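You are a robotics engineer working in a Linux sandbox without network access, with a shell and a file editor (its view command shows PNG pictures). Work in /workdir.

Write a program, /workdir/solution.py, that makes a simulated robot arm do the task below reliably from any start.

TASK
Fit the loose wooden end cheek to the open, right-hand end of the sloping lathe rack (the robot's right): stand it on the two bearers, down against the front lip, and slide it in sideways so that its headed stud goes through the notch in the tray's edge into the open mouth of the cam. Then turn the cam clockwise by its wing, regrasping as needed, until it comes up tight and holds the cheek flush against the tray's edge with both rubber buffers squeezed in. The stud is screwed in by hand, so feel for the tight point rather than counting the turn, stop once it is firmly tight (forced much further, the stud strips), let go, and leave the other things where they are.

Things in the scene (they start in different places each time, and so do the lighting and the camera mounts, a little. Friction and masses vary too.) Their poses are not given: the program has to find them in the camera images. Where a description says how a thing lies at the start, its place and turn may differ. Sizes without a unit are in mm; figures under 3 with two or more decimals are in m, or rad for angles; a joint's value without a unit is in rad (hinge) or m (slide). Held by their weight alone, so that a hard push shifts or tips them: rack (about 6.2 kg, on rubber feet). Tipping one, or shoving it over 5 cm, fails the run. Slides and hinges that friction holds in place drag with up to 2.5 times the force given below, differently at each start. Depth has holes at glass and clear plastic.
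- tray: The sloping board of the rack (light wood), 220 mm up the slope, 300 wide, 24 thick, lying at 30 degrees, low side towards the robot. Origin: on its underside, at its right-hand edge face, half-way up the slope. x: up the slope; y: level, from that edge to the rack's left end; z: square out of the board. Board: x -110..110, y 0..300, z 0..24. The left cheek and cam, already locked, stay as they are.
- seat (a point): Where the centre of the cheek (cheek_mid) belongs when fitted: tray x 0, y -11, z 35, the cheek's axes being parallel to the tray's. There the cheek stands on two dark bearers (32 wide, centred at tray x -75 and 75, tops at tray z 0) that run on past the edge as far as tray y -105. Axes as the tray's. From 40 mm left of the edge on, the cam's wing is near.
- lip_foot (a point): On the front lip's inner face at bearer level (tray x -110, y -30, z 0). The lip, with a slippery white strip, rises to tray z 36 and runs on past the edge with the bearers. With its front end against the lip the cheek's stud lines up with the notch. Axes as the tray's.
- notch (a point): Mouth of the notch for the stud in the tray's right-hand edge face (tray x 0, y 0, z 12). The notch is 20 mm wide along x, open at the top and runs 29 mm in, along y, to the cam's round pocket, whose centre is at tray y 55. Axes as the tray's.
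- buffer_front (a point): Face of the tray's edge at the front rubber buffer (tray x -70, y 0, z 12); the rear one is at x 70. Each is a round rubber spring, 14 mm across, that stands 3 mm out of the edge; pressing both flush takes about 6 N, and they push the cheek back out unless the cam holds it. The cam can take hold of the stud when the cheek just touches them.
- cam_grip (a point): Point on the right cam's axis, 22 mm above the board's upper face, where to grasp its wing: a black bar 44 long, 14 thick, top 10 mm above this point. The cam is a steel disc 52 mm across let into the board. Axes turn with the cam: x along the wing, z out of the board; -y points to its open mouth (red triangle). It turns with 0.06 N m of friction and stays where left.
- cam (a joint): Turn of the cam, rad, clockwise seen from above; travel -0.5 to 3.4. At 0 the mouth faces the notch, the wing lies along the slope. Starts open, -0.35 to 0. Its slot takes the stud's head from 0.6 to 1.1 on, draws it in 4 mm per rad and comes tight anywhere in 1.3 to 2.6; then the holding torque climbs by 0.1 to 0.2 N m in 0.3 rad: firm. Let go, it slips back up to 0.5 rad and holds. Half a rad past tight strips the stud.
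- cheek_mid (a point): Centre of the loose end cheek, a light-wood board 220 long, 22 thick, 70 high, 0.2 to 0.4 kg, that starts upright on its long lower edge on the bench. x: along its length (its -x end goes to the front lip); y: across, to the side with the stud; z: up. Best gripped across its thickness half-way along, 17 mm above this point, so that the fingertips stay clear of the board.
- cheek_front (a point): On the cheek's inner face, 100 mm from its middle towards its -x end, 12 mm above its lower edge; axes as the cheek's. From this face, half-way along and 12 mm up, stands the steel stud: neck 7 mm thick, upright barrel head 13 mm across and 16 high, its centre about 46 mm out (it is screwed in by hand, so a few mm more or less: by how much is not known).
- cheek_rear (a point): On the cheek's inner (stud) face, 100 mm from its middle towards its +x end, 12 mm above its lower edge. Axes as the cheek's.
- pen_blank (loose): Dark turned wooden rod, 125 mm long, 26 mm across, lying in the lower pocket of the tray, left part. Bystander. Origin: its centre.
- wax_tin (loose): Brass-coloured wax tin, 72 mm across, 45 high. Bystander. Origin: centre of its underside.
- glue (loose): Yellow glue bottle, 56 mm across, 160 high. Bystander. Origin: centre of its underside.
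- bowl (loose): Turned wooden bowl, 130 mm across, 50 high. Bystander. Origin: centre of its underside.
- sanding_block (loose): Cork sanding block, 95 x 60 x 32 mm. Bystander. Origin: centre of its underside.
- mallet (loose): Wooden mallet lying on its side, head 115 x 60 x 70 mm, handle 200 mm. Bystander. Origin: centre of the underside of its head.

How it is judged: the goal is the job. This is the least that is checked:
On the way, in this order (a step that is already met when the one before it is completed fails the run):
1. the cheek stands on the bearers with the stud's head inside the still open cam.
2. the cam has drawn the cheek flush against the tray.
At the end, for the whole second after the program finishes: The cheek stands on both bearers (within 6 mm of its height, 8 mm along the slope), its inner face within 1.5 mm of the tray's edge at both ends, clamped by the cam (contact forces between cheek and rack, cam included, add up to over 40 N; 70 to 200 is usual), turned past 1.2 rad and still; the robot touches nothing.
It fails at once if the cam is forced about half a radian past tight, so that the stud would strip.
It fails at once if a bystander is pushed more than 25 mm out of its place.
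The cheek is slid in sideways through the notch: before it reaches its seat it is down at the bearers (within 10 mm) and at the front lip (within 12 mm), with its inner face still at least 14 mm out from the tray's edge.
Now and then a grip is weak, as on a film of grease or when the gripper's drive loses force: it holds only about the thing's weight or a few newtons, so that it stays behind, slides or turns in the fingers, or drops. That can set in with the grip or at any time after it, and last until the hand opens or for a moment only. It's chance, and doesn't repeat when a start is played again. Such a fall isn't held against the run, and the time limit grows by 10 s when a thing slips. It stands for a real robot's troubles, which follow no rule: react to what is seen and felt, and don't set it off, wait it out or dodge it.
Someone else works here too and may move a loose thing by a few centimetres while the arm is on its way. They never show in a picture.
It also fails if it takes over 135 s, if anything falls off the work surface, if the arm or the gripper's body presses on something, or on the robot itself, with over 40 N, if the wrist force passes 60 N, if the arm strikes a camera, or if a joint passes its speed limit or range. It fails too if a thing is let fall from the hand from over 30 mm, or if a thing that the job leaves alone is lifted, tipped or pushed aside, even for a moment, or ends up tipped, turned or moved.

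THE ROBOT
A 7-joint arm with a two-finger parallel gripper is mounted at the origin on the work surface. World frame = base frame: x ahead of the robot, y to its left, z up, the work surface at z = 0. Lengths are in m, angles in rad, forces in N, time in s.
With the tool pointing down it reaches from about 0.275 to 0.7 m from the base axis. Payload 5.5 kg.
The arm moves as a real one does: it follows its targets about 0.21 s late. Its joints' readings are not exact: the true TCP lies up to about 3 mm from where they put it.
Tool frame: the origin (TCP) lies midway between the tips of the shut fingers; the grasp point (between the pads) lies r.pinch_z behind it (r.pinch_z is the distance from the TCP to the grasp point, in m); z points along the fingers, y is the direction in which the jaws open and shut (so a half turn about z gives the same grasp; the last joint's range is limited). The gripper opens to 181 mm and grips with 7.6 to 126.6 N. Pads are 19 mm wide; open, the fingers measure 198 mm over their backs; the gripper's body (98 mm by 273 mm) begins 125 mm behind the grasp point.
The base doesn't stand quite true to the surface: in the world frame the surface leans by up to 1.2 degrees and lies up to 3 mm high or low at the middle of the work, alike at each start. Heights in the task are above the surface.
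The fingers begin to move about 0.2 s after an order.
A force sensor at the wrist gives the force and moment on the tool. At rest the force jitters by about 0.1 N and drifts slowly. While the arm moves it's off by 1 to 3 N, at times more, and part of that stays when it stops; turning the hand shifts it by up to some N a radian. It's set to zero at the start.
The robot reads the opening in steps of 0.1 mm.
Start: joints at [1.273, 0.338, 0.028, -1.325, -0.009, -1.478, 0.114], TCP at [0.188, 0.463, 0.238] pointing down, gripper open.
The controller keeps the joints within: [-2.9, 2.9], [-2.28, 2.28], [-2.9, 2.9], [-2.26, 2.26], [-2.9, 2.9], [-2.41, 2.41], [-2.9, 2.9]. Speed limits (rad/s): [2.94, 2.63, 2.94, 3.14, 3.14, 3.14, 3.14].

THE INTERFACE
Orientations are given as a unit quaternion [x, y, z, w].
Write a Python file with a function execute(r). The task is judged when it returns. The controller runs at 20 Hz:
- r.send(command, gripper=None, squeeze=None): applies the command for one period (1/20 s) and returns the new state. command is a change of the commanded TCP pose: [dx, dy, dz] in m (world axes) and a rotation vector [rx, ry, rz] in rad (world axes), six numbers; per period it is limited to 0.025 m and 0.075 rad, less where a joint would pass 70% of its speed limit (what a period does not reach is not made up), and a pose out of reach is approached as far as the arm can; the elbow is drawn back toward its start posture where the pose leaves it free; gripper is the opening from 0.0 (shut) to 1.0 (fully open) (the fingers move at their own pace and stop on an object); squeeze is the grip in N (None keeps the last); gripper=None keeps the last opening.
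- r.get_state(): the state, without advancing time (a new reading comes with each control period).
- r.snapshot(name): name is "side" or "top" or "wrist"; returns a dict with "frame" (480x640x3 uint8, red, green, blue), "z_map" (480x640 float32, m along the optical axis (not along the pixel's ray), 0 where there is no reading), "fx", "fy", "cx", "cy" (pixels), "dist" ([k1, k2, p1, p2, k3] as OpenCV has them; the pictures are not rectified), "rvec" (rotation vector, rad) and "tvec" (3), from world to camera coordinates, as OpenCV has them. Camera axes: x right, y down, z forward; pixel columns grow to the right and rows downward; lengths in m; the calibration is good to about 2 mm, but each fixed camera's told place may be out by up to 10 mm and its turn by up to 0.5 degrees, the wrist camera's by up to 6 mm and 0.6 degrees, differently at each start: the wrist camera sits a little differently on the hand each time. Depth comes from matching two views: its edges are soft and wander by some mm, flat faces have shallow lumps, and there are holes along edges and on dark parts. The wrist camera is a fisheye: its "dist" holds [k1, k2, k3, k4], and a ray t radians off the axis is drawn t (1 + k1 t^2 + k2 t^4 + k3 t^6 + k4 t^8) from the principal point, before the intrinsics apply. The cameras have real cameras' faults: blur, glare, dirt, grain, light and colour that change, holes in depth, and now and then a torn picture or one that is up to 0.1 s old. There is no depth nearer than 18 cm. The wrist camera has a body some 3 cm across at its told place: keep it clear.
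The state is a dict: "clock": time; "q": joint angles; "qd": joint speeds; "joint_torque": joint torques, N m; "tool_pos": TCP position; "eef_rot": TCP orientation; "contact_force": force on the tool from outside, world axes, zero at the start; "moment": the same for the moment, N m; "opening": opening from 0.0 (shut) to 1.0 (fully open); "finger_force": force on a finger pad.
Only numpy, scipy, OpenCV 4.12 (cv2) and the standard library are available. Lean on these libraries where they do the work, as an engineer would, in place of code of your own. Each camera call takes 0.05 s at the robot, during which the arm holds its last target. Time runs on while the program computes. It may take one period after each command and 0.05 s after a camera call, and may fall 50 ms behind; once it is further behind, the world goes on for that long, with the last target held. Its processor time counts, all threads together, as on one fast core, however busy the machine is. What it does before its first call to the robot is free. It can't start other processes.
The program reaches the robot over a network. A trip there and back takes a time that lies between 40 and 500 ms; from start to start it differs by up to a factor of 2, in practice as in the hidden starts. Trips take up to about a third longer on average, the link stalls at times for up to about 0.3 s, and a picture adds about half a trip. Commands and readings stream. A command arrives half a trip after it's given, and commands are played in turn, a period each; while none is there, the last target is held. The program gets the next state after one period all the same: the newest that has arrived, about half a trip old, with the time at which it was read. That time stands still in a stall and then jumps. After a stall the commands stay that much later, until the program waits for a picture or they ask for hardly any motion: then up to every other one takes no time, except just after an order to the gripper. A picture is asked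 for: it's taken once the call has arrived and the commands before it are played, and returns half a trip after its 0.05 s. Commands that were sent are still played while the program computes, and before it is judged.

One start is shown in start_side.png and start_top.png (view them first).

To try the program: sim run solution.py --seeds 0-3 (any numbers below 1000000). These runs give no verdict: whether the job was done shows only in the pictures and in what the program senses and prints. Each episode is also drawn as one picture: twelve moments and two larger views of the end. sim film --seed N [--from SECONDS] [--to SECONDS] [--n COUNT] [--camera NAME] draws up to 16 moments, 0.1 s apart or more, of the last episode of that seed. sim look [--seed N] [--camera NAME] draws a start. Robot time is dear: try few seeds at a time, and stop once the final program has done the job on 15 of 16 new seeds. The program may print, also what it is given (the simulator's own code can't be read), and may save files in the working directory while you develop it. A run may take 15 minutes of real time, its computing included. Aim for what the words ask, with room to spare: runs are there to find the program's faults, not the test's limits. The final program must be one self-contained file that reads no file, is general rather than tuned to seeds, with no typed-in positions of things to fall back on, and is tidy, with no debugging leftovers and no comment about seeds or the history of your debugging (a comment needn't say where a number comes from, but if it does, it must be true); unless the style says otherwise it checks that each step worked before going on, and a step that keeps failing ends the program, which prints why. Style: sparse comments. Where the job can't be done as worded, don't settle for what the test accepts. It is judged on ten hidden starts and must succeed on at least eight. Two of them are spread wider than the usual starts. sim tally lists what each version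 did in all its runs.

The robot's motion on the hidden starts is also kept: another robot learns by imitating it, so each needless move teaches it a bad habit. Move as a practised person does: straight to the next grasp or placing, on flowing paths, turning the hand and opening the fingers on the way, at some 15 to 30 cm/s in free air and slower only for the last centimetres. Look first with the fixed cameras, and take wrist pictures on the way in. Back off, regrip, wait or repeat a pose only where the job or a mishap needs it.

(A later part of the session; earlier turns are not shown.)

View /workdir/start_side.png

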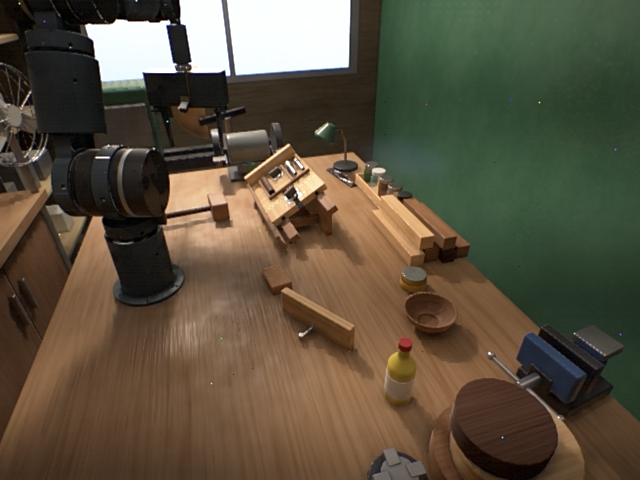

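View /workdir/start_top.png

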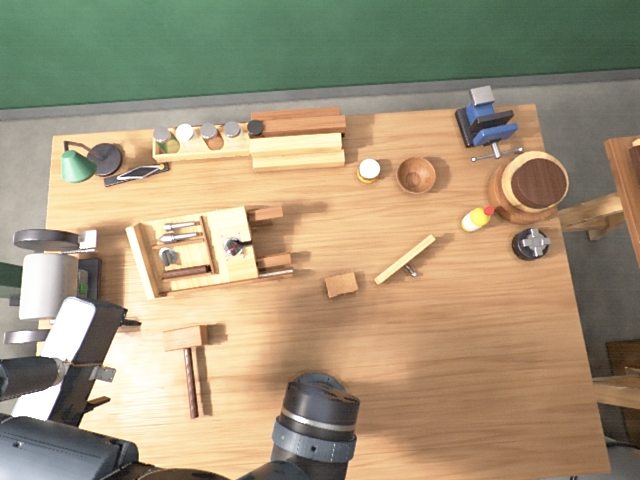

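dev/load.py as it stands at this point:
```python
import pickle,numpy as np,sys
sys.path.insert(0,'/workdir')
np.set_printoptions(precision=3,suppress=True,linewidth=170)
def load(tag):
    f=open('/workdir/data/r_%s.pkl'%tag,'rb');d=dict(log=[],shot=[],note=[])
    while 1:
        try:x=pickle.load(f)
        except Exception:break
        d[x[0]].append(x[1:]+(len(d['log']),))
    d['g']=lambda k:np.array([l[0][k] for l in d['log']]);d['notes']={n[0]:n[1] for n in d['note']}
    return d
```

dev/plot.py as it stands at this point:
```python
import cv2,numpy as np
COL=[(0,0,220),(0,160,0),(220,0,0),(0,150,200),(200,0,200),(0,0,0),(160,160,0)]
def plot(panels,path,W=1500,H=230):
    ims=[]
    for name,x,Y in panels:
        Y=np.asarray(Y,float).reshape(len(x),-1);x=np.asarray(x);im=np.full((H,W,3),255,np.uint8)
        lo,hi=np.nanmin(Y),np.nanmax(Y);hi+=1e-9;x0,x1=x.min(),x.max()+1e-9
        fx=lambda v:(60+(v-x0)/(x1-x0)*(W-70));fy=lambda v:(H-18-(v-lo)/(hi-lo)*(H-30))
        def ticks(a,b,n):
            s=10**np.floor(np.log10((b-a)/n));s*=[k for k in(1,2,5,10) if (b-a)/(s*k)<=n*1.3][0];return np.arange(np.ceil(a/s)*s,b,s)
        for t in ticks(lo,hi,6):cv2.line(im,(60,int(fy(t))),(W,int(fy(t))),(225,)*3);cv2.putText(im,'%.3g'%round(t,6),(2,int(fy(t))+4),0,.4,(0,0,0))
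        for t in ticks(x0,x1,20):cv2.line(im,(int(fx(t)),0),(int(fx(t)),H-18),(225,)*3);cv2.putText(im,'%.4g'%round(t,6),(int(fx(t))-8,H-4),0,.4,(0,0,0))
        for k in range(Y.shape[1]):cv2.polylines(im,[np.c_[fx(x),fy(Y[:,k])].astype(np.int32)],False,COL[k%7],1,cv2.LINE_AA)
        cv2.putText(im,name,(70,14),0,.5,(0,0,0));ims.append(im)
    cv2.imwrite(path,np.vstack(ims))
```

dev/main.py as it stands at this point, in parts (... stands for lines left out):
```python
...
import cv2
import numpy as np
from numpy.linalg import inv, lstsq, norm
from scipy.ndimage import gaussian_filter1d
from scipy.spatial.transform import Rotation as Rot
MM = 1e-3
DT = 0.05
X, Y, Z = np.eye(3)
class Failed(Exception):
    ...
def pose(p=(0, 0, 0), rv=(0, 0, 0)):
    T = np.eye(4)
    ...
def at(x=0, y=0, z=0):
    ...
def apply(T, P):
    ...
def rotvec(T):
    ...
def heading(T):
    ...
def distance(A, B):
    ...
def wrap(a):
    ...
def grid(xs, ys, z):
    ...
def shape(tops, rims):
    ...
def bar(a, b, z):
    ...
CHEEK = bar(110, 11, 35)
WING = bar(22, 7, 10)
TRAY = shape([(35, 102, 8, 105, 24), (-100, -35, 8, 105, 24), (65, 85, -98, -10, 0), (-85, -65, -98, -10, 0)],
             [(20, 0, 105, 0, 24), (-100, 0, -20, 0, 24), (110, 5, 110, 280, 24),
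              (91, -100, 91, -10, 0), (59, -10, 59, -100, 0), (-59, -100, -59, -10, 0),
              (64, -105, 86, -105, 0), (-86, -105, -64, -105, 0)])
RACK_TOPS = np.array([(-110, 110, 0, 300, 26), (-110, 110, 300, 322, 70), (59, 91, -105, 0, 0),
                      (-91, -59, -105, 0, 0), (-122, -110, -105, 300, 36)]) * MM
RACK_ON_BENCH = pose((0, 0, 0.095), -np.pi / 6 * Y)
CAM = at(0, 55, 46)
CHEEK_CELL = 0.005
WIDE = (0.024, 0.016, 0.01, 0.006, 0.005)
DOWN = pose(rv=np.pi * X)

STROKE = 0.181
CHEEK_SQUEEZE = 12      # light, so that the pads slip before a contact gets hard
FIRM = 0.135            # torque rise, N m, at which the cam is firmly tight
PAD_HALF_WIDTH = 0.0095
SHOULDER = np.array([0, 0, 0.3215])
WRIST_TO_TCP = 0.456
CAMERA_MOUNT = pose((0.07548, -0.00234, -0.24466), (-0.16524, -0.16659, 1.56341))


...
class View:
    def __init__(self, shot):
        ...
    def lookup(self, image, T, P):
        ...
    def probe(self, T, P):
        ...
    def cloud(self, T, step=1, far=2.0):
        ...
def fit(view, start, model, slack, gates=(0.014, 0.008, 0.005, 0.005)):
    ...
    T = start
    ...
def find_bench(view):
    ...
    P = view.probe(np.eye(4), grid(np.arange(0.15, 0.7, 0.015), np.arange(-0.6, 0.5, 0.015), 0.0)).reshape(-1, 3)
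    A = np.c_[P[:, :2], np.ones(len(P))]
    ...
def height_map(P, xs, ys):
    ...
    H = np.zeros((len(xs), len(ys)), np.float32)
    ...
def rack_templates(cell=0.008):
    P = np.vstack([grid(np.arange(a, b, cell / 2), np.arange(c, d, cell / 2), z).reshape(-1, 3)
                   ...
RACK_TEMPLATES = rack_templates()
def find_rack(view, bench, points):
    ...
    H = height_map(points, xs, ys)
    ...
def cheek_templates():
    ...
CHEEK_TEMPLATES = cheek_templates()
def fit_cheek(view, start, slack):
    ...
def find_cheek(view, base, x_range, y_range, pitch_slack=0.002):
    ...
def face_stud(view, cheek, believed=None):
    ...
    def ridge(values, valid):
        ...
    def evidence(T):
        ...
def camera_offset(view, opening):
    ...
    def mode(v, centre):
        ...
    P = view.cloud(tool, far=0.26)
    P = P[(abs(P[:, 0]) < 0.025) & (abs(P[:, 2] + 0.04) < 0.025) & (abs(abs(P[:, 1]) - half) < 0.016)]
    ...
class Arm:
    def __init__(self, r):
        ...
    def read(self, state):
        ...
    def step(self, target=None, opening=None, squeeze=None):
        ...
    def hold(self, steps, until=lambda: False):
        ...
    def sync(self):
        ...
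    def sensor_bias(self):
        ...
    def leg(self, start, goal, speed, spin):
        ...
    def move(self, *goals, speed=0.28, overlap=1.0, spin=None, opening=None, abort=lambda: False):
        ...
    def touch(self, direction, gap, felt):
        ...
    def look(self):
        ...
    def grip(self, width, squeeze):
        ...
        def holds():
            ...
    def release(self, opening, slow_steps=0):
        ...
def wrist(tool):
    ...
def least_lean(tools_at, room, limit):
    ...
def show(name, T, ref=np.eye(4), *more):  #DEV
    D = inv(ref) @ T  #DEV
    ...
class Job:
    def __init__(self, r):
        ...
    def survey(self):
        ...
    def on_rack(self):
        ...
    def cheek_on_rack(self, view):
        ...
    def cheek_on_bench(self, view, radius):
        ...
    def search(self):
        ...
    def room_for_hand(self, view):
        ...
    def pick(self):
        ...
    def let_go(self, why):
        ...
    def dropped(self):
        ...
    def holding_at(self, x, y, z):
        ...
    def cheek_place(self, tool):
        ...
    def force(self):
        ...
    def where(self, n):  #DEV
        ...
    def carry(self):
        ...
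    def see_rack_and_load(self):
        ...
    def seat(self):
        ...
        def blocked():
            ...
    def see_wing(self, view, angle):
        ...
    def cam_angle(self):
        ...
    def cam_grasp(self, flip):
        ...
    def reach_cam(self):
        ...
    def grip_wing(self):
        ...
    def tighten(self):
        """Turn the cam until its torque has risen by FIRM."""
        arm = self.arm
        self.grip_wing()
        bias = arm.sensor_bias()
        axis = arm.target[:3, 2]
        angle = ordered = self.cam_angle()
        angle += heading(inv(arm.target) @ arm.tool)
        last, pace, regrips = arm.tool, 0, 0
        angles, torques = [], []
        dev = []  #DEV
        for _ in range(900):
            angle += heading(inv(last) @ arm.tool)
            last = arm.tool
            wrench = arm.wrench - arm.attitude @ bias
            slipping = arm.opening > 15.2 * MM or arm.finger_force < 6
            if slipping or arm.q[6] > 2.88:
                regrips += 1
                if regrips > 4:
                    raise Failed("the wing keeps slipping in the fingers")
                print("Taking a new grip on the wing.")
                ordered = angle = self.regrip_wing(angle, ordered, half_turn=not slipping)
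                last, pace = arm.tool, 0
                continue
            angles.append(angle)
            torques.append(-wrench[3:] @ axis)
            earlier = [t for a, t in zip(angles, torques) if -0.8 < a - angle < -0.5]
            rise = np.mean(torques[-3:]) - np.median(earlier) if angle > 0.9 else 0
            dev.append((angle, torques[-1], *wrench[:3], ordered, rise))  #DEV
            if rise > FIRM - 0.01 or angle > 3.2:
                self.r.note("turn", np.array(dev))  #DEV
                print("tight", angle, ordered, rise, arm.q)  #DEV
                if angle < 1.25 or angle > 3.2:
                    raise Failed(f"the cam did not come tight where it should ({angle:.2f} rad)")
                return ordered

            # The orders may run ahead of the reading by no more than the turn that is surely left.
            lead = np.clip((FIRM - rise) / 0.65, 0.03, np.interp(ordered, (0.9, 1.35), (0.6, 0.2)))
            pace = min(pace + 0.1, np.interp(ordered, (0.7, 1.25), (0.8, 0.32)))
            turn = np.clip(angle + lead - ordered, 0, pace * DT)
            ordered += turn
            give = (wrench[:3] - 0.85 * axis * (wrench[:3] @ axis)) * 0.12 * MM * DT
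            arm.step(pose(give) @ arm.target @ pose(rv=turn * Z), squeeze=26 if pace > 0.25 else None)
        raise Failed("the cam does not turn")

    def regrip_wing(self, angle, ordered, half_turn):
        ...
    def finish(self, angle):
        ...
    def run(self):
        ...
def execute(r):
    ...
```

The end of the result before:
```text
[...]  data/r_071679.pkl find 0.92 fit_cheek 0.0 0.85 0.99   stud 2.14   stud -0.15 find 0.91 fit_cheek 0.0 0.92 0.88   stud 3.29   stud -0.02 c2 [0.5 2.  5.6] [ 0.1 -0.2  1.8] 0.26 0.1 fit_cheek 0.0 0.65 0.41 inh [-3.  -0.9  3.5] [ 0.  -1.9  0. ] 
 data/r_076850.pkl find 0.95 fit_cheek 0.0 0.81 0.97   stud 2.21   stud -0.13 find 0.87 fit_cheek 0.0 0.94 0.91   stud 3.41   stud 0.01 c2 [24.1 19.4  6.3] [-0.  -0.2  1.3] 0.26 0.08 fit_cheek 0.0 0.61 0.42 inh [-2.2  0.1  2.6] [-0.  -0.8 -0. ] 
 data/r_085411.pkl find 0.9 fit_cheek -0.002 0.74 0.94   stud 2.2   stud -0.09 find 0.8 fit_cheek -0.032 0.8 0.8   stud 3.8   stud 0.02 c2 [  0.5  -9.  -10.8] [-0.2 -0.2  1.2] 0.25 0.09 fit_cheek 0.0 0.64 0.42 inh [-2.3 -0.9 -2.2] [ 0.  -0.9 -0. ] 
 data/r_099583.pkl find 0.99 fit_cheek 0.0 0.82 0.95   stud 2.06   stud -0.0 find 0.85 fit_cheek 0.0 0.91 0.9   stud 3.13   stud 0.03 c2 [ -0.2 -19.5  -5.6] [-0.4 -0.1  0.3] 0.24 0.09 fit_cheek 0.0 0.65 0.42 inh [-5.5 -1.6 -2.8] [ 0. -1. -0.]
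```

```bash
cd /workdir; cat > dev/run.sh <<'E'
cd /workdir; cat dev/main.py dev/wrap.py > dev/logged.py; sim run dev/logged.py --seeds $1 > dev/last.txt 2>&1; cat dev/last.txt >> dev/all.txt
grep -vE '^\s+(stud|fit_cheek|find|lean|printed|grip 0.0(21|22|13|14))|drawn' dev/last.txt | sed 's/(forces smoothed.*limit)//'
E
sh dev/run.sh 25,30-35
```

```text
seed 25: ran (37.53 s, 0.13 s of it while the program computed)
  peaks : {'wrist_N': 27.08, 'joint_speed': 0.38}
    tag 066789
    rack [603.8  49.6  88.3] [  0.3 -30.7  -2.2]
    cheek [ 565.8 -311.9   23.6] [   0.9    0.  -141.5]
    cheek2 [-8.2  5.  14.1] [ 0.6  0.3 -0.2] [-0.31  0.85 -0.29 -0.92  0.23 -1.39  1.93]
    room 0.06 17
    lift 0.115
    rack2 [15.1  1.5  7.7] [-0.5 -0.5 -0.5] 0.62 0.59 [ 0.02  0.01  0.08 -2.07 -0.12 -0.52  0.23]
    inhand [-0.8  0.5  0.8] [-0.   0.3 -0. ]
    wing [-0.2 -0.4 -0.1] [-0.   0.  13.9] 1.0 1.0
    down [  5.7 -72.   34.3] [-3.7  2.3 28.2] 12.8
    lip [ -0.4 -71.5  35. ] [ 8.9 -0.2  1.8] 14.3917
    in [  0.8 -12.   34.8] [-0.8 -3.5  5.6] 17.3333
    cheek3 [  1.1 -13.4  34.9] [ 0.7  0.2 -0. ] [ 0.54  0.13 -0.09 -2.06 -0.49 -0.5  -2.5 ]
    wing [ 1.2 -0.6 -0.6] [ 0.  -0.  13.7] 1.0 1.0
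    tight 1.9608591800264017 2.0132596203469597 0.12771524922615057 [ 0.9316  0.487  -0.6323 -1.8554  0.1024 -0.395  -0.786 ]
    wing [ 1.4  0.8 -0.6] [  -0.     0.  -113.3] 1.0 0.92
    Cheek fitted; the cam came firm at 2.01 rad and holds at 1.98.
    cheek4 [-2.5 -9.7 34.1] [-0.3 -0.   0.1] [0.36 0.36]
seed 30: ran (33.15 s, 0.09 s of it while the program computed)
  peaks : {'wrist_N': 30.44, 'joint_speed': 0.25}
    tag 082316
    rack [598.1 -27.5  85.7] [  1.4 -30.7   2.4]
    cheek [ 413.5 -360.5   20.9] [  0.7  -0.5 -51.9]
    cheek2 [ 1.2  8.5 11.3] [ 0.8 -0.7  0.6] [-0.45  0.63 -0.31 -1.33  0.2  -1.21  0.13]
    room 0.06 17
    lift 0.115
    rack2 [17.   4.6  6.9] [-0.1 -0.8  0.1] 0.65 0.68 [-0.2   0.08  0.01 -1.94  0.23 -0.61 -0.4 ]
    inhand [-0.3  0.5  1.6] [-0.  -0.2  0. ]
    wing [ 0.5  0.2 -0.5] [-0.  -0.  14.4] 1.0 1.0
    down [  4.3 -71.6  34.1] [-4.3  1.7 19.5] 12.0667
    lip [ -0.6 -71.9  34.8] [7.4 0.4 0.5] 13.6167
    in [ -0.2 -12.   34.6] [ 4.1 -4.2 -0.5] 16.5167
    cheek3 [ -0.8 -14.9  34.6] [-0.2  0.  -0.3] [ 0.45  0.12 -0.26 -2.05 -0.11 -0.44 -0.  ]
    wing [ 0.6 -1.3 -0.1] [-0.   0.  16.4] 1.0 1.0
    tight 1.8466697113305988 1.8700026599120319 0.13288553327129307 [ 0.6019  0.3535 -0.4997 -1.932   0.3098 -0.3623  1.7158]
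    wing [-0.1 -3.7  0.1] [  -0.    -0.  -105.3] 1.0 0.96
    Cheek fitted; the cam came firm at 1.87 rad and holds at 1.84.
    cheek4 [ -1.1 -10.6  34.9] [ 0.8  0.  -0. ] [1.   0.97]
seed 31: ran (34.4 s, 0.18 s of it while the program computed)
  peaks : {'wrist_N': 24.82, 'joint_speed': 0.46}; upsets: ['cheek was moved 18 mm at 3.4 s']
    tag 083259
    rack [509.  153.7 102.3] [  0.6 -31.   -0.6]
    cheek [ 531.6 -204.3   36.7] [ 0.1 -1.4 46.5]
    cheek2 [ 9.8 13.5 -0.6] [-0.4  0.2 -0.7] [-0.1   0.66 -0.15 -1.21 -0.03 -1.33 -1.03]
    room 0.06 17
    lift 0.115
    rack2 [-6.6 -4.6  0.9] [-0.8  0.2 -0.2] 0.57 0.57 [ 0.59 -0.04 -0.16 -2.   -0.21 -0.83  0.56]
    inhand [ 0.1 -0.2  1.9] [-0.  0. -0.]
    wing [-0.  -0.6 -0.2] [-0.  -0.   5.7] 1.0 1.0
    down [  5.8 -73.7  34. ] [ 4.9 -2.9 28.4] 11.3917
    lip [ -0.7 -71.3  34.5] [7.6 0.3 2. ] 12.8333
    in [ -1.3 -12.   34.6] [ 6.2 -6.8 13. ] 15.7333
    cheek3 [  0.6 -15.2  34.6] [-0.6  0.1 -0.2] [ 1.04  0.05 -0.18 -2.19 -0.68 -0.66 -1.86]
    wing [ 0.1 -1.7  0.1] [0.  0.  4.5] 1.0 1.0
    tight 2.2764086598970024 2.304530439305846 0.12647790333493403 [ 1.5127  0.4762 -0.8314 -2.0367 -0.0902 -0.3756  0.037 ]
    wing [ 1.6 -2.3  0.2] [   0.     0.  -132.1] 1.0 1.0
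    Cheek fitted; the cam came firm at 2.30 rad and holds at 2.30.
    cheek4 [ -0.5 -13.1  34.9] [0.2 0.1 0.3] [0.33 0.38]
seed 32: ran (39.13 s, 0.18 s of it while the program computed)
  peaks : {'wrist_N': 25.98, 'joint_speed': 0.59}
    tag 076951
    rack [621.6 154.5 104.2] [  0.2 -31.4  -4.1]
    cheek [ 493.4 -286.3   33.7] [ 0.1 -1.1 76.4]
    cheek2 [-13.   -5.5   4.1] [-0.1  0.2 -0.5] [-0.37  0.6  -0.13 -1.28  0.1  -1.26 -1.85]
    room 0.06 17
    lift 0.115
    rack2 [  2.3 -13.8  -1.2] [-0.6  0.4 -0.3] 0.54 0.61 [ 0.68  0.15 -0.3  -1.95 -0.33 -0.57  0.7 ]
    inhand [-1.   0.2  1.4] [0.  0.1 0. ]
    wing [-0.4 -0.5 -0.5] [-0.   0.  15.1] 0.95 1.0
    down [  3.4 -73.7  33.9] [-2.4 -1.2 11.2] 12.6583
    lip [ -0.1 -71.1  34.6] [ 8.6 -0.3  2.1] 14.2583
    in [  0.6 -12.1  34.4] [-0.1 -3.9  6.5] 17.2583
    cheek3 [  1.7 -13.6  34.7] [ 0.4  0.1 -0. ] [ 0.67  0.23 -0.03 -1.95 -0.59 -0.62 -2.25]
    wing [-0.1 -0.5 -0.4] [ 0. -0. 14.] 0.95 0.92
    tight 1.892135410952593 1.917505226904023 0.12724164039881364 [ 1.0436  0.5675 -0.5821 -1.7568 -0.0636 -0.4578 -0.5102]
    wing [ 1.   0.5 -2.3] [  -0.    -0.  -107.5] 1.0 0.92
    Cheek fitted; the cam came firm at 1.92 rad and holds at 1.88.
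    cheek4 [ -1.7 -10.7  34.6] [-0.1  0.4  0.5] [0.25 0.31]
seed 33: ran (39.74 s, 0.09 s of it while the program computed)
  peaks : {'wrist_N': 27.82, 'joint_speed': 0.52}; upsets: ['cheek was moved 18 mm at 3.9 s']
    tag 056344
    rack [632.4  90.1  98.8] [ -1.  -30.5  -6.2]
    cheek [ 547.2 -257.9   33.1] [ -0.7  -0.9 116.9]
    cheek2 [ -2.8 -19.    3.9] [-0.  -0.2  0.7] [-0.34  0.65 -0.05 -1.18  0.04 -1.3  -2.43]
    room 0.06 17
    lift 0.115
    rack2 [4.3 0.5 2.8] [ 0.1 -0.5  0. ] 0.5 0.49 [ 0.72  0.25 -0.52 -1.85 -0.08 -0.57  0.4 ]
    inhand [-1.5 -0.   1.2] [-0.   0.4 -0. ]
    wing [ 0.9  0.  -0.7] [-0.  -0.  13.2] 0.9 0.96
    down [  6.4 -71.8  34.1] [-1.4  0.8 21.5] 13.0167
    lip [ -2.1 -69.8  31.9] [18.8 -2.6 16.4] 15.1333
    in [ -1.1 -11.8  34.9] [ 5.5 -6.8 11.4] 18.0917
    cheek3 [  0.1 -13.9  34.7] [ 0.3  0.1 -0.4] [ 0.58  0.22 -0.04 -1.96 -0.56 -0.58 -2.31]
    wing [ 0.4 -1.2  0.1] [-0.   0.  16.7] 0.95 0.96
    tight 2.3815272011390998 2.4084853372478685 0.13052089899322186 [ 0.9722  0.563  -0.6138 -1.7586  0.0333 -0.4484 -0.1665]
    wing [ 1.8  0.5 -0.7] [   0.     0.  -136.7] 1.0 1.0
    Cheek fitted; the cam came firm at 2.41 rad and holds at 2.39.
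    cheek4 [ -1.9 -13.5  34.2] [-0.2 -0.2  0. ] [0.34 0.4 ]
seed 34: ran (33.61 s, 0.14 s of it while the program computed)
  peaks : {'wrist_N': 22.68, 'joint_speed': 0.37}
    tag 108532
    rack [508.1  70.   97.5] [  1.6 -30.8   3.8]
    cheek [ 431.  -293.4   34.2] [ -1.9  -0.3 174.6]
    cheek2 [-3.3 -6.1 -1.7] [-0.4 -0.2 -0.2] [-0.22  0.51 -0.52 -1.55  0.41 -1.03  2.38]
    room 0.06 17
    lift 0.115
    rack2 [ 7.2  4.8 -4.8] [-0.5 -0.3  0.4] 0.73 0.61 [ 0.09 -0.08  0.01 -2.01 -0.   -0.82  0.04]
    inhand [-1.  -0.   0.7] [ 0.   0.3 -0. ]
    wing [ 0.2  0.1 -0.6] [-0.  -0.   7.6] 0.95 1.0
    down [  2.7 -72.4  34.5] [-0.8  1.1 24.8] 12.9833
    lip [  0.2 -71.7  35. ] [ 7.8 -0.9  0.5] 14.3833
    in [ -1.  -11.4  34.8] [ 7.  -6.7 10.8] 17.575
    cheek3 [  0.3 -14.4  34.8] [-0.4 -0.  -0.1] [ 0.77 -0.01 -0.19 -2.17 -0.4  -0.61 -2.47]
    wing [ 0.8 -1.3 -0.3] [0.  0.  7.3] 0.95 1.0
    tight 1.5166097265718352 1.5683824446015837 0.1259381007751878 [ 1.1056  0.2729 -0.6217 -2.0726 -0.0985 -0.419  -1.0824]
    wing [ 2.  -0.7  0.2] [ -0.  -0. -87.] 1.0 1.0
    Cheek fitted; the cam came firm at 1.57 rad and holds at 1.52.
    cheek4 [ -2.1 -12.6  34.6] [ 0.   0.3 -0.1] [0.   0.14]
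seed 35: ran (33.24 s, 0.15 s of it while the program computed)
  peaks : {'wrist_N': 27.71, 'joint_speed': 0.37}; upsets: ['cheek was moved 22 mm at 3.3 s']
    tag 060549
    rack [567.7 160.6 107.5] [  3.7 -31.3  11.5]
    cheek [ 554.6 -190.    40.9] [ 0.5 -1.1 13.2]
    cheek2 [  1.  -21.2  -5. ] [0.2 0.  0.6] [-0.16  0.65 -0.17 -1.19  0.11 -1.31 -0.55]
    room 0.06 17
    lift 0.115
    rack2 [ 0.1 -0.7 -8.1] [-0.1  0.3  0.2] 0.59 0.63 [ 0.33 -0.   -0.07 -2.01 -0.04 -0.6   0.08]
    inhand [0.5 0.7 1.9] [-0.  -0.1  0. ]
    wing [ 0.2  0.4 -0.1] [-0.   0.  14.8] 1.0 1.0
    down [  3.  -72.2  34.4] [-3.8  2.  24.5] 11.7083
    lip [  1.8 -71.7  35.3] [ 8.4 -0.   1. ] 12.975
    in [  1.5 -11.6  35. ] [ 7.4 -5.8  8.5] 15.9667
    cheek3 [  0.2 -13.   35.2] [ 0.4  0.1 -0.3] [ 0.76  0.08 -0.13 -2.12 -0.45 -0.48 -2.61]
    wing [ 0.2 -0.   0.1] [-0.   0.  15.5] 1.0 1.0
    tight 1.5703431034972246 1.5979235719434526 0.12879637264785845 [ 1.1574  0.4407 -0.6606 -1.9348  0.1683 -0.3407 -1.3088]
    wing [0.5 1.3 1.7] [  0.    0.  -92.5] 1.0 1.0
    Cheek fitted; the cam came firm at 1.60 rad and holds at 1.61.
    cheek4 [ -0.8 -12.2  39.5] [-0.1  0.1 -0.1] [0.   0.03]
7 run
```

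```bash
cd /workdir; cat > dev/pq.py <<'E'
from load import *
from plot import plot
x=np.arange(-1.6,.05,.01);Y=[];
for tag in sys.argv[1:]:
    L=load(tag)['notes']['turn'];a=np.maximum.accumulate(L[:,0]);end=L[-1,5];T=np.convolve(np.r_[L[0,1],L[:,1],L[-1,1]],np.ones(3)/3,'valid')
    Y.append(np.interp(x,a-end,T)-np.median(T[(a>-.05)&(a<.5)]))
plot([('torque over free friction vs angle before the end',x,np.array(Y[i:i+7]).T) for i in range(0,len(Y),7)],'pics/plot.png',H=450)
E
python3 dev/pq.py 066789 082316 083259 076951 056344 108532 060549 011589 053799 085411; ls pics | grep film
```

View /workdir/pics/plot.png

```text
film_10_0.png
film_14_1.png
film_14_2.png
film_14_3.png
film_14_4.png
film_18_1.png
film_18_22.png
film_18_25.png
film_18_5.png
film_25_25.png
film_25_30.png
film_25_31.png
film_25_32.png
film_25_33.png
film_25_34.png
film_25_35.png
film_7_0.png
film_8_0.png
film_9_0.png
```

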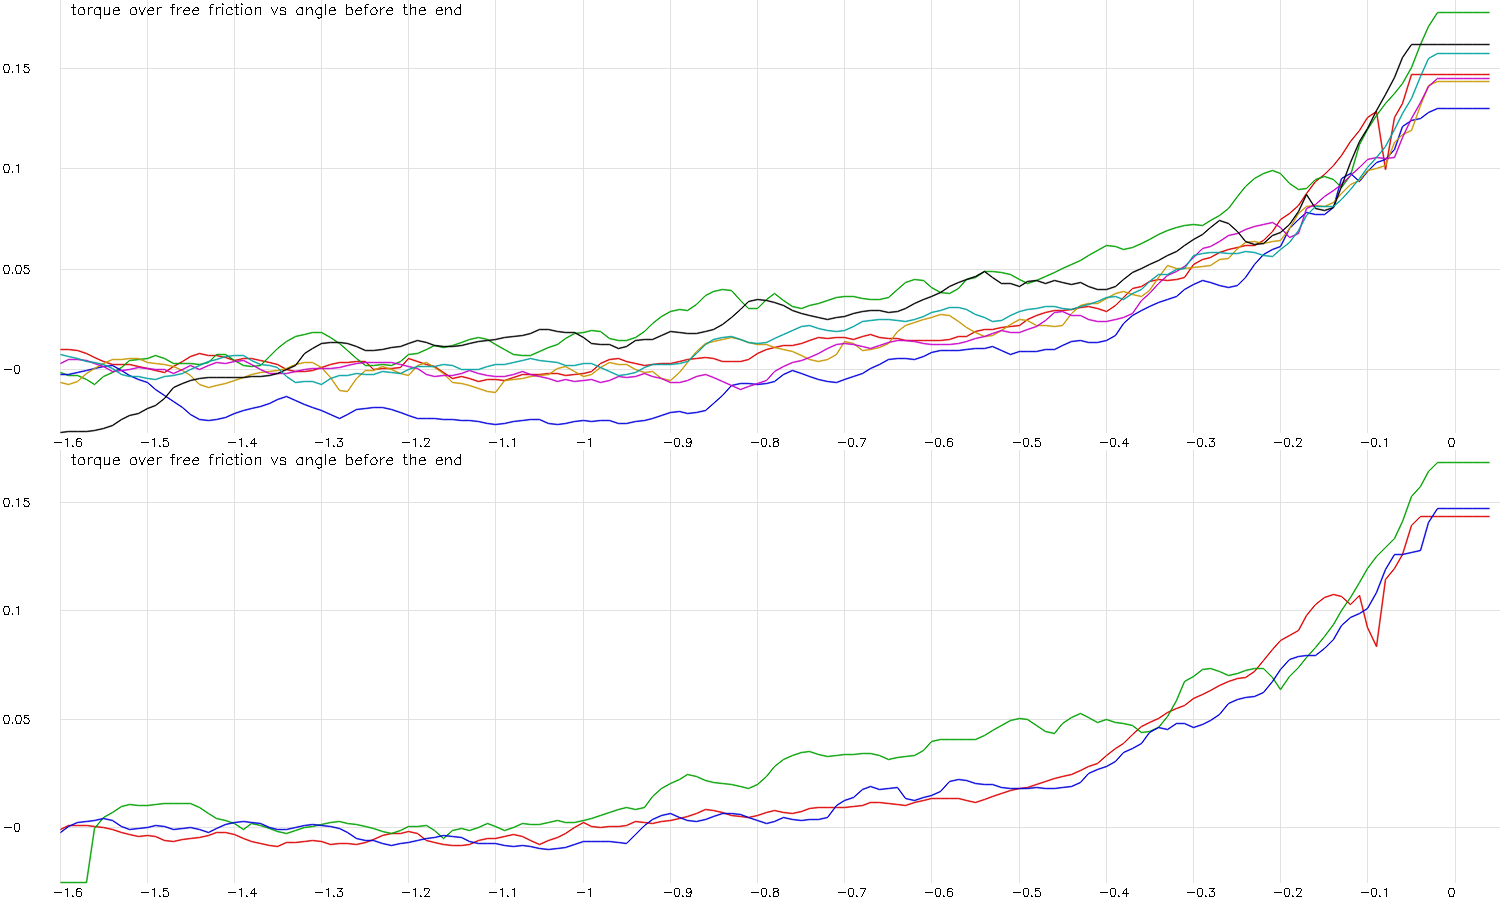

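```bash
cd /workdir; python3 - <<'E'
s=open('dev/main.py').read()
s=s.replace("            # The orders may run ahead","""            if ordered > nxt:
                nxt = ordered + (0.15 if ordered < 1.3 else 0.06)
                arm.hold(8)
                for _ in range(2):
                    v, _t = arm.look()
                    c = fit(v, self.rack @ at(0, -12.5, 35), CHEEK, (0.02, 0.02, 0.02, 0.001, 0.05, 0.05))[0]
                    rk = fit(v, self.rack, TRAY, (0.005,) * 6)[0]
                    w = arm.wrench - arm.attitude @ bias
                    print("M %.3f hold %.3f" % (angle + heading(inv(last) @ arm.tool), -w[3:] @ axis), ((inv(rk) @ c)[:3, 3] * 1e3).round(2), ((inv(self.rack) @ c)[:3, 3] * 1e3).round(2), np.degrees(heading(inv(rk) @ c)).round(2))
                continue
            # The orders may run ahead""").replace("        dev = []  #DEV","        dev = []; nxt = 0.5")
s=s.replace("if rise > FIRM - 0.01 or angle > 3.2:","if rise > FIRM + 0.02 or angle > 1.90:").replace("(FIRM - rise) / 0.65, 0.03","(FIRM - rise) / 0.65, 0.06")
open('dev/exp.py','w').write(s+open('dev/wrap.py').read())
E
sim run dev/exp.py --seeds 30 | grep -E "seed|M |tight|Cheek|cheek3|Stop|Err"
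```

```text
seed 30: ran (36.75 s, 0.19 s of it while the program computed)
    cheek3 [ -1.  -15.4  34.8] [-0.1  0.1 -0.1] [ 0.46  0.13 -0.27 -2.05 -0.09 -0.43 -0.  ]
    M 0.505 hold 0.024 [ -1.43 -13.57  34.8 ] [ -1.08 -16.25  35.31] -0.19
    M 0.506 hold 0.026 [ -0.94 -13.72  34.77] [ -0.51 -16.65  34.97] -0.06
    M 0.665 hold 0.122 [ -1.   -13.8   34.85] [ -1.17 -16.59  35.54] -0.01
    M 0.665 hold 0.090 [ -0.87 -13.55  34.75] [ -0.8  -16.53  35.22] -0.27
    M 0.819 hold 0.091 [ -0.67 -14.36  34.72] [ -0.92 -16.5   35.61] -0.01
    M 0.819 hold 0.101 [ -0.62 -14.66  34.77] [ -0.63 -16.56  35.44] -0.0
    M 0.978 hold 0.099 [  0.85 -14.08  34.93] [  0.49 -16.2   35.98] 0.42
    M 0.979 hold 0.129 [  0.77 -13.31  34.81] [  0.45 -16.26  35.64] 0.36
    M 1.128 hold 0.137 [ -0.25 -12.75  34.84] [ -1.   -15.71  36.11] 0.37
    M 1.129 hold 0.161 [ -0.52 -12.59  34.98] [ -0.96 -15.62  36.  ] 0.38
    tight 1.1418670714944454 1.1938404145029835 0.15819460753963158 [ 0.5595  0.3268 -0.4402 -1.9582  0.2332 -0.3443  1.0772]
    Stopped: the cam did not come tight where it should (1.14 rad)
seed 30 drawn, picture: /workdir/pics/film_26_30.png
```

```bash
cd /workdir; python3 - <<'E'
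for f in ('dev/main.py','dev/exp.py'):
    s=open(f).read()
    s=s.replace('''            angles.append(angle)
            torques.append(-wrench[3:] @ axis)
            earlier = [t for a, t in zip(angles, torques) if -0.8 < a - angle < -0.5]
            rise = np.mean(torques[-3:]) - np.median(earlier) if angle > 0.9 else 0
''','''            if not angles or angle > angles[-1] + 0.002:
                angles.append(angle)
                torques.append(-wrench[3:] @ axis)
            earlier = np.interp(angle - np.linspace(0.5, 0.8, 15), angles, torques)
            rise = np.mean(torques[-3:]) - np.median(earlier) if angle > 0.9 else 0
''')
    if 'exp' in f: s=s.replace("nxt = 0.5","nxt = 0.75").replace("if rise > FIRM + 0.02 or angle > 1.90:","if angle > 1.885:").replace("(0.15 if ordered < 1.3 else 0.06)","(0.15 if ordered < 1.3 else 0.055)").replace('print("M %.3f hold %.3f" % (','print("M %.3f %.3f hold %.3f" % (torques[-1], ')
    open(f,'w').write(s)
E
sim run dev/exp.py --seeds 30 | grep -E "seed|M |tight|Cheek|cheek3|Stop|Err"
```

```text
seed 30: ran (57.45 s, 0.23 s of it while the program computed)
    cheek3 [  0.1 -15.3  34.4] [-0.2 -0.  -0.6] [ 0.45  0.12 -0.26 -2.05 -0.11 -0.44 -0.02]
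    M 0.140 0.761 hold 0.037 [ -0.46 -14.33  34.8 ] [ -0.72 -16.95  35.21] -0.22
    M 0.140 0.761 hold 0.044 [ -0.16 -14.1   34.72] [ -0.14 -16.86  35.1 ] -0.11
    M 0.044 0.932 hold 0.091 [ -0.45 -14.72  34.84] [ -0.57 -16.62  35.51] 0.28
    M 0.044 0.932 hold 0.089 [  0.82 -13.95  34.83] [  0.85 -16.63  35.33] 0.2
    M 0.089 1.093 hold 0.129 [ -0.12 -12.99  34.96] [ -0.44 -16.13  35.81] 0.23
    M 0.089 1.093 hold 0.134 [ -0.16 -12.97  34.91] [ -0.33 -16.1   35.61] 0.37
    M 0.134 1.250 hold 0.132 [  0.82 -12.58  34.88] [  0.   -15.6   35.95] 0.45
    M 0.134 1.250 hold 0.137 [  0.58 -12.85  35.  ] [ -0.07 -15.66  35.85] 0.38
    M 0.137 1.410 hold 0.122 [ -0.23 -12.27  34.9 ] [ -1.36 -15.32  36.26] 0.57
    M 0.137 1.410 hold 0.092 [ -0.17 -12.19  34.93] [ -1.14 -15.13  36.16] 0.46
    M 0.092 1.473 hold 0.171 [  1.45 -12.11  35.03] [  0.17 -15.03  36.26] 0.52
    M 0.092 1.473 hold 0.167 [  0.57 -12.42  35.01] [ -0.92 -15.1   36.3 ] 0.54
    M 0.167 1.537 hold 0.174 [  0.06 -11.77  34.96] [ -1.26 -14.9   36.25] 0.45
    M 0.167 1.537 hold 0.169 [  0.45 -11.19  34.98] [ -1.19 -14.89  36.31] 0.45
    M 0.169 1.601 hold 0.162 [ -0.03 -11.4   34.93] [ -1.27 -14.73  36.25] 0.46
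    M 0.169 1.601 hold 0.170 [ -0.48 -11.46  34.94] [ -1.53 -14.67  36.26] 0.37
    M 0.170 1.665 hold 0.202 [  0.19 -11.84  35.05] [ -1.07 -14.4   36.48] 0.14
    M 0.170 1.665 hold 0.190 [  0.64 -11.28  35.05] [ -0.84 -14.42  36.36] 0.26
    M 0.190 1.729 hold 0.218 [  0.16 -11.86  34.74] [ -1.23 -14.25  36.23] 0.1
    M 0.190 1.729 hold 0.212 [ -0.18 -11.99  34.95] [ -1.56 -14.26  36.35] -0.05
    M 0.212 1.793 hold 0.230 [  2.93 -11.2   35.03] [  1.31 -14.05  36.4 ] 0.02
    M 0.212 1.793 hold 0.238 [  2.49 -11.11  34.97] [  0.81 -14.13  36.31] -0.09
    M 0.238 1.857 hold 0.299 [  2.88 -10.76  34.9 ] [  1.19 -13.96  36.35] -0.07
    M 0.238 1.857 hold 0.274 [  2.28 -10.91  34.93] [  0.8  -13.99  36.31] 0.02
    M 0.274 1.917 hold 0.353 [  1.35 -10.56  35.01] [ -0.24 -13.89  36.45] -0.1
    M 0.274 1.917 hold 0.346 [  2.06 -10.84  34.83] [  0.42 -13.98  36.29] -0.01
    tight 1.9168927561950735 1.9169322162979792 0.1537353545743903 [ 0.5272  0.3059 -0.3947 -1.9781  0.167  -0.3381  1.9104]
        return self.finish(self.tighten())
    OSError: [Errno 27] File too large
seed 30 drawn, picture: /workdir/pics/film_27_30.png
```

```bash
cd /workdir; sed -i 's/^FIRM = 0.135            #/FIRM = 0.18             #/' dev/main.py; rm -f pics/film_* pics/part_*; for s in $(seq 40 69); do f=$(sim look --seed $s --camera top | awk '{print $2}'); mv $f pics/L$s.png; done; python3 -c "
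import cv2,numpy as np
ims=[cv2.putText(cv2.imread(f'pics/L{i}.png')[110:330,130:510].copy(),str(i),(5,210),0,.7,(255,0,0),2) for i in range(40,70)]
cv2.imwrite('pics/looks.png',np.vstack([np.hstack(ims[i:i+5]) for i in range(0,30,5)]))"; rm pics/L*.png
```

View /workdir/pics/looks.png

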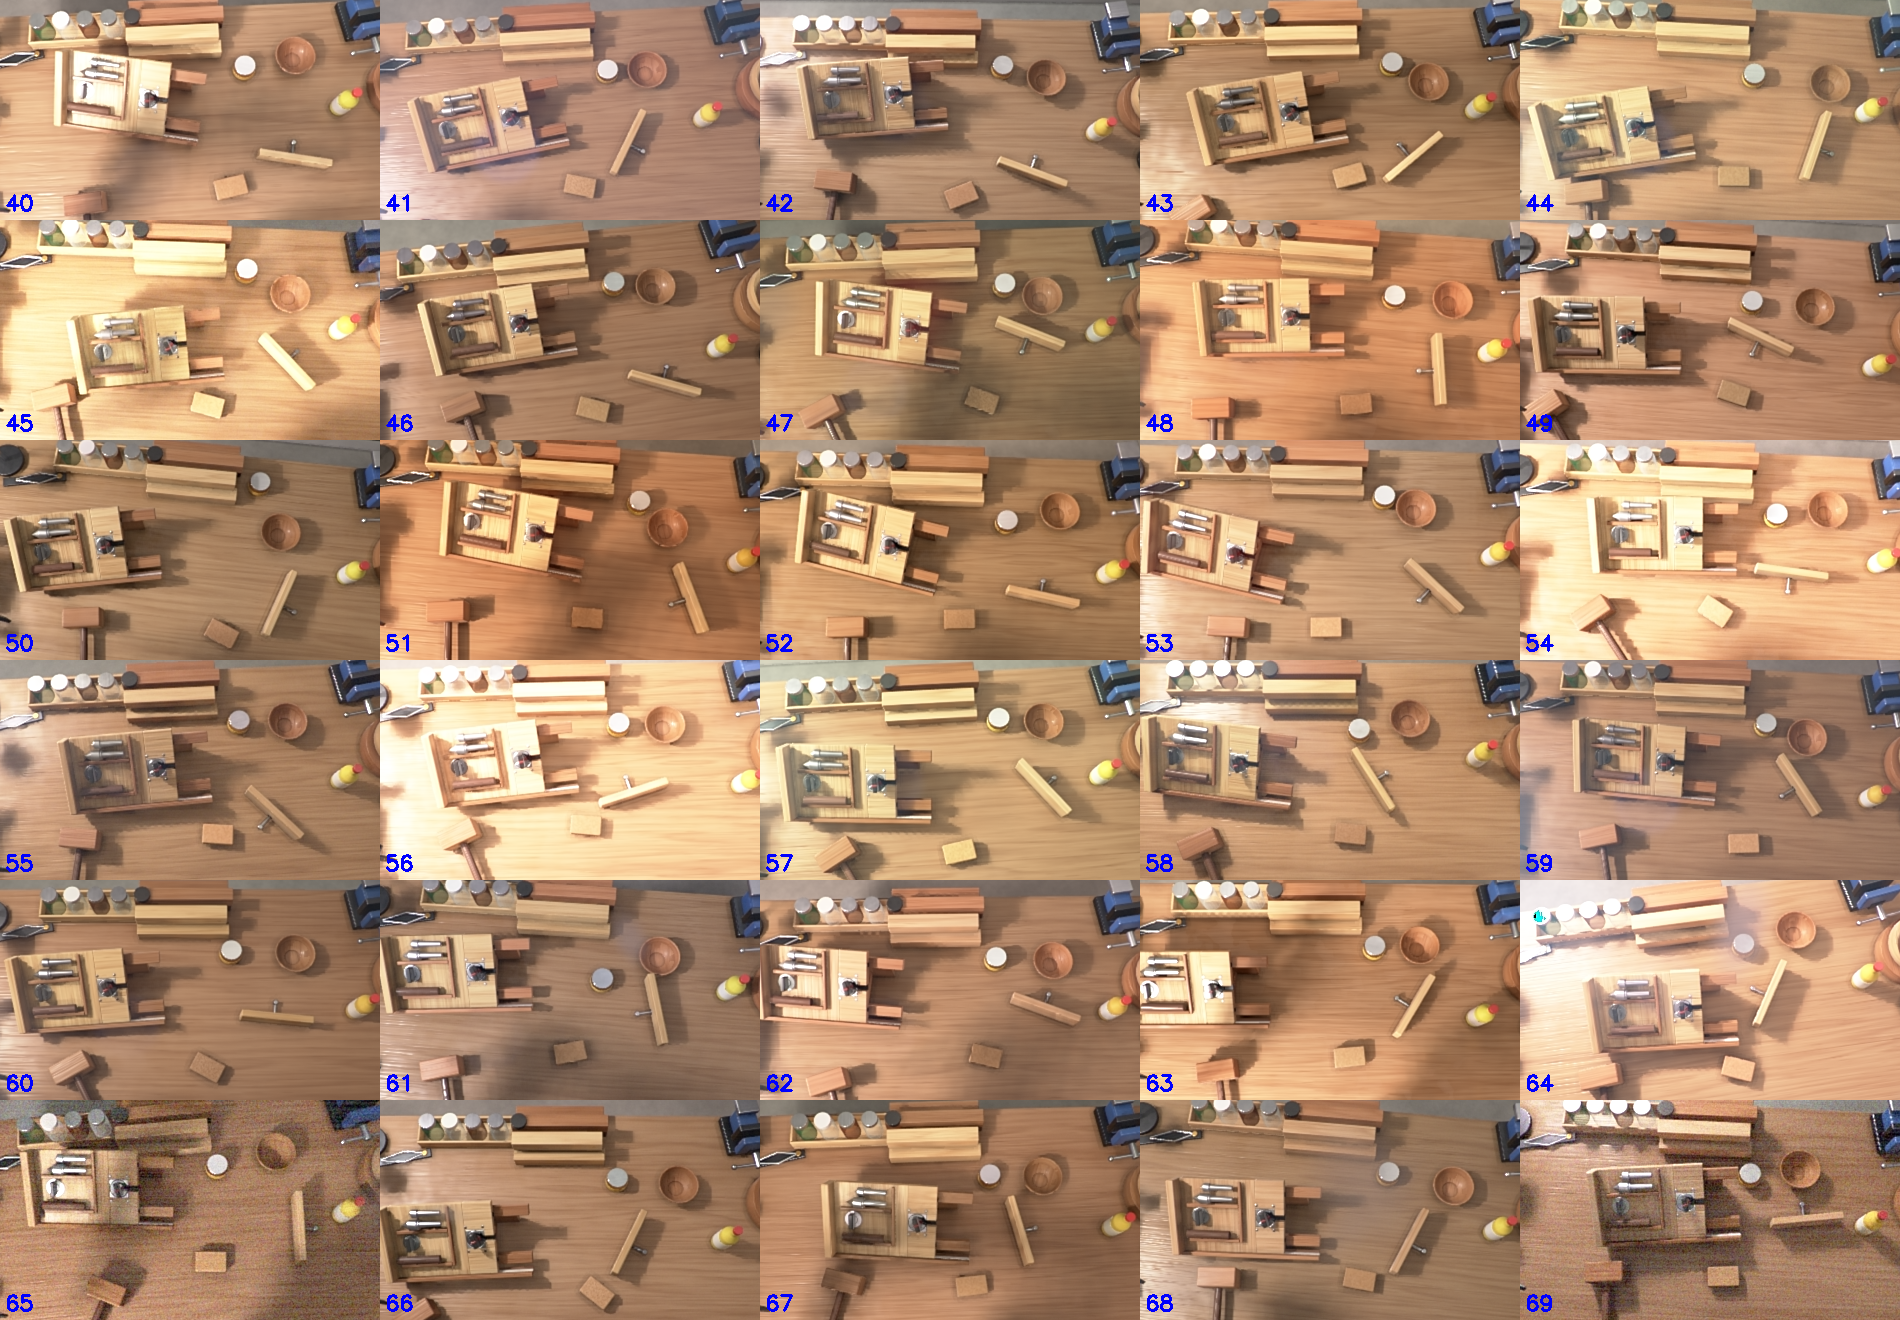

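```bash
cd /workdir; sh dev/run.sh 41,66,68,54,56,69 | grep -vE "wing \[|room 0.06 17"
```

```text
seed 41: ran (34.65 s, 0.23 s of it while the program computed)
  peaks : {'wrist_N': 34.82, 'joint_speed': 0.37}; upsets: ['cheek was moved 15 mm at 4.0 s']
    tag 039914
    rack [556.2  67.9  95.7] [  3.4 -30.4   8.2]
    cheek [ 455.8 -236.6   26.3] [ -0.9  -1.1 149.3]
    cheek2 [-18.    9.9   9.5] [-0.1  0.8  1. ] [ 0.07  0.71 -0.8  -1.42  0.56 -1.16  2.88]
    lift 0.115
    rack2 [ 7.7 -5.1  0.7] [-1.1 -0.1  0.3] 0.58 0.64 [ 0.09  0.03 -0.08 -1.94  0.13 -0.72 -0.21]
    inhand [ 0.4  0.2 -1.5] [-0.  0. -0.]
    down [  3.7 -71.7  33.9] [ 4.6  2.4 25. ] 14.0583
    lip [ -0.5 -71.9  34.5] [ 8.7 -0.   1.9] 15.6
    in [  0.5 -11.3  34. ] [ 7.5 -3.1  2.5] 18.5083
    cheek3 [  1.4 -14.5  34.8] [-0.4 -0.3  0.1] [ 0.59  0.01 -0.15 -2.18 -0.34 -0.47 -2.81]
    tight 1.6916147607644128 1.728571839799433 0.17311374080977254 [ 0.9802  0.3299 -0.6436 -2.0218  0.1848 -0.3284 -1.3387]
    Cheek fitted; the cam came firm at 1.73 rad and holds at 1.73.
    cheek4 [ -0.2 -12.4  33.4] [ 0.2  0.1 -0.7] [0.   0.03]
seed 66: ran (36.01 s, 0.17 s of it while the program computed)
  peaks : {'wrist_N': 24.24, 'joint_speed': 0.35}; upsets: ['cheek was moved 17 mm at 3.9 s']
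    tag 062306
    rack [476.  182.8  97. ] [  2.6 -31.    4.6]
    cheek [ 475.4 -226.3   29.7] [ -0.8  -0.8 152.2]
    cheek2 [-22.4   3.1   4.2] [0.2 0.3 1.8] [ 0.15  0.64 -0.79 -1.52  0.54 -1.    2.87]
    lift 0.115
    rack2 [10.8  1.1 -4.8] [-1.4 -0.  -1. ] 0.71 0.64 [ 0.62 -0.08 -0.14 -2.04 -0.17 -0.84  0.49]
    inhand [-0.1  0.3 -1.2] [-0.   0.1  0. ]
    down [  5.4 -73.   33.9] [ 5.5  0.  27. ] 13.875
    lip [ -2.  -71.5  34.6] [ 8.6 -0.8  1.8] 15.625
    in [ -2.4 -11.9  34.5] [ 1.5 -6.4 10.8] 18.475
    cheek3 [  0.7 -13.1  35.1] [ 0.3 -0.   0.1] [ 1.14  0.04 -0.19 -2.21 -0.7  -0.65 -2.  ]
    tight 2.064380678175044 2.0916595149777173 0.17103965345039499 [ 1.5924  0.4794 -0.8261 -2.0423 -0.1211 -0.3805 -0.1355]
    Cheek fitted; the cam came firm at 2.09 rad and holds at 2.03.
    cheek4 [ 0.4 -9.9 34. ] [-0.1 -0.2  0.7] [0.24 0.25]
seed 68: ran (43.88 s, 0.33 s of it while the program computed)
  peaks : {'wrist_N': 25.93, 'joint_speed': 0.37}; upsets: ['cheek was moved 26 mm at 4.4 s']
    tag 084660
    rack [527.4 114.8 100.1] [  1.1 -31.5   3.4]
    cheek [ 504.2 -268.6   33.7] [ -1.8  -1.1 156.6]
    cheek2 [ 13.  -14.8   2.6] [ 0.2 -0.3  0.5] [-0.06  0.65 -0.61 -1.38  0.45 -1.08  2.82]
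    lift 0.115
    The cheek slipped out of the fingers.
    cheek2 [-0.3  0.4 -0.5] [-0.  0.  0.] [-0.02  0.6  -0.58 -1.44  0.39 -1.06  2.88]
    lift 0.115
    rack2 [-10.8  -6.6   6.4] [-0.1  0.4  0.2] 0.54 0.59 [ 0.35 -0.04 -0.08 -2.   -0.12 -0.77  0.27]
    inhand [-0.4  0.3 -1.6] [-0.   0.3  0. ]
    down [  4.1 -72.2  33.4] [ 5.1  2.4 26.6] 21.0583
    lip [ -2.1 -71.5  34. ] [8.4 0.2 2.3] 23.1167
    in [ -2.4 -11.9  33.6] [ 12.3 -10.7  16.6] 26.025
    cheek3 [  2.5 -15.1  34.2] [-0.1  0.1 -0.2] [ 0.91 -0.   -0.22 -2.19 -0.53 -0.6  -2.39]
    tight 1.7445321526133362 1.8016208760903112 0.17487174642434578 [ 1.3247  0.3809 -0.7707 -2.0444 -0.0178 -0.3813 -0.7975]
    Cheek fitted; the cam came firm at 1.80 rad and holds at 1.75.
    cheek4 [ -1.3 -13.   36. ] [-0.1  0.4 -0.1] [0.02 0.1 ]
seed 54: ran (29.76 s, 0.19 s of it while the program computed)
  peaks : {'wrist_N': 24.58, 'joint_speed': 0.41}; upsets: ['cheek was moved 30 mm at 3.7 s']
    tag 069942
    rack [619.7  -0.4 100.9] [  1.  -30.9   2.7]
    cheek [ 528.2 -278.1   37.5] [-0.5 -0.9 84.8]
    cheek2 [-19.9  24.8  -5.1] [ 0.  -0.8 -0.2] [-0.35  0.64 -0.1  -1.2   0.07 -1.29 -1.93]
    lift 0.115
    rack2 [-2.2  3.6 -0.8] [-0.1 -0.4 -0.7] 0.52 0.53 [ 0.13  0.16 -0.26 -1.83  0.22 -0.63 -0.3 ]
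    inhand [-3.9  0.3  0.8] [ 0.  0. -0.]
    down [  6.4 -71.8  33.7] [-2.3  1.8 18.1] 11.55
    lip [ -2.9 -72.8  32.2] [16.4  0.6 12.6] 13.75
    in [ -1.8 -11.3  34.4] [ 3.6 -5.6  9.3] 16.65
    cheek3 [ -1.6 -15.   34.5] [-0.1 -0.1 -0.7] [ 0.6   0.17 -0.34 -2.   -0.13 -0.44  0.11]
    tight 1.5767374661489597 1.6029300178901165 0.17002980121483796 [ 0.7162  0.4115 -0.5592 -1.8916  0.3018 -0.3682  1.5445]
    Cheek fitted; the cam came firm at 1.60 rad and holds at 1.57.
    cheek4 [ -0.1 -10.6  34.6] [ 0.6  0.1 -0.2] [0.99 0.99]
seed 56: ran (32.57 s, 0.29 s of it while the program computed)
  peaks : {'wrist_N': 29.2, 'joint_speed': 0.37}
    tag 039049
    rack [593.6  52.4 102.3] [  1.5 -31.    5.3]
    cheek [ 486.4 -230.8   37.5] [  1.   -0.8 -73. ]
    cheek2 [-7.1 -0.5 -2. ] [ 0.1 -0.2  0.5] [-0.14  0.6  -0.35 -1.35  0.22 -1.22  0.76]
    lift 0.115
    rack2 [ 0.1  9.  -1.3] [ 0.3 -0.4  0.1] 0.5 0.53 [ 0.05  0.02 -0.02 -1.98  0.07 -0.59 -0.12]
    inhand [0.5 0.  1.5] [-0.  -0.1 -0. ]
    down [  4.3 -71.8  34.1] [-3.8  3.  25.5] 11.375
    lip [  0.3 -71.8  34.7] [ 6.6  0.3 -0.8] 12.625
    in [  0.8 -11.8  34.8] [11.4 -8.  11. ] 15.5167
    cheek3 [ -0.3 -13.   34.4] [-0.1  0.3  0.1] [ 0.55  0.07 -0.13 -2.13 -0.37 -0.45 -2.56]
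    tight 2.5255041133583984 2.552489775733363 0.17125402390189737 [ 0.9363  0.4134 -0.6491 -1.9235  0.2744 -0.3635 -0.5492]
    Cheek fitted; the cam came firm at 2.55 rad and holds at 2.45.
    cheek4 [ -0.9 -12.2  34.4] [-0.1 -0.2  0.2] [0.42 0.44]
seed 69: ran (31.13 s, 0.2 s of it while the program computed)
  peaks : {'wrist_N': 33.81, 'joint_speed': 0.39}; upsets: ['cheek was moved 24 mm at 3.6 s']
    tag 071783
    rack [573.4 -13.6  95. ] [  2.9 -30.3   6.3]
    cheek [ 543.  -330.4   32.8] [  0.5  -0.4 -80.9]
    cheek2 [-1.8 25.9  5.7] [ 0.6  0.2 -0.4] [-0.38  0.8  -0.22 -0.95  0.18 -1.41  0.84]
    lift 0.13409176908529105
    rack2 [5.3 1.9 5.9] [-1.3 -0.6 -0.3] 0.51 0.57 [-0.28  0.04  0.06 -1.93  0.28 -0.7  -0.51]
    inhand [0.5 0.  0. ] [0. 0. 0.]
    down [  5.2 -71.7  33.4] [-3.7  2.6 20.7] 11.6583
    lip [ -1.3 -72.   34. ] [7.  0.7 0.4] 13.2583
    in [ -0.7 -11.6  34. ] [ 0.9 -1.9  0.3] 16.0667
    cheek3 [ -0.4 -14.6  34.3] [-0.  -0.  -0.1] [ 0.39  0.01 -0.17 -2.13 -0.13 -0.46  0.02]
    tight 2.562838987280998 2.5869059727332635 0.17719055904380562 [ 0.7369  0.3211 -0.6127 -1.9796  0.375  -0.3772  2.3461]
    Cheek fitted; the cam came firm at 2.59 rad and holds at 2.53.
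    cheek4 [  1.5 -11.3  34.5] [0.  0.1 0.1] [0.86 0.81]
6 run
```

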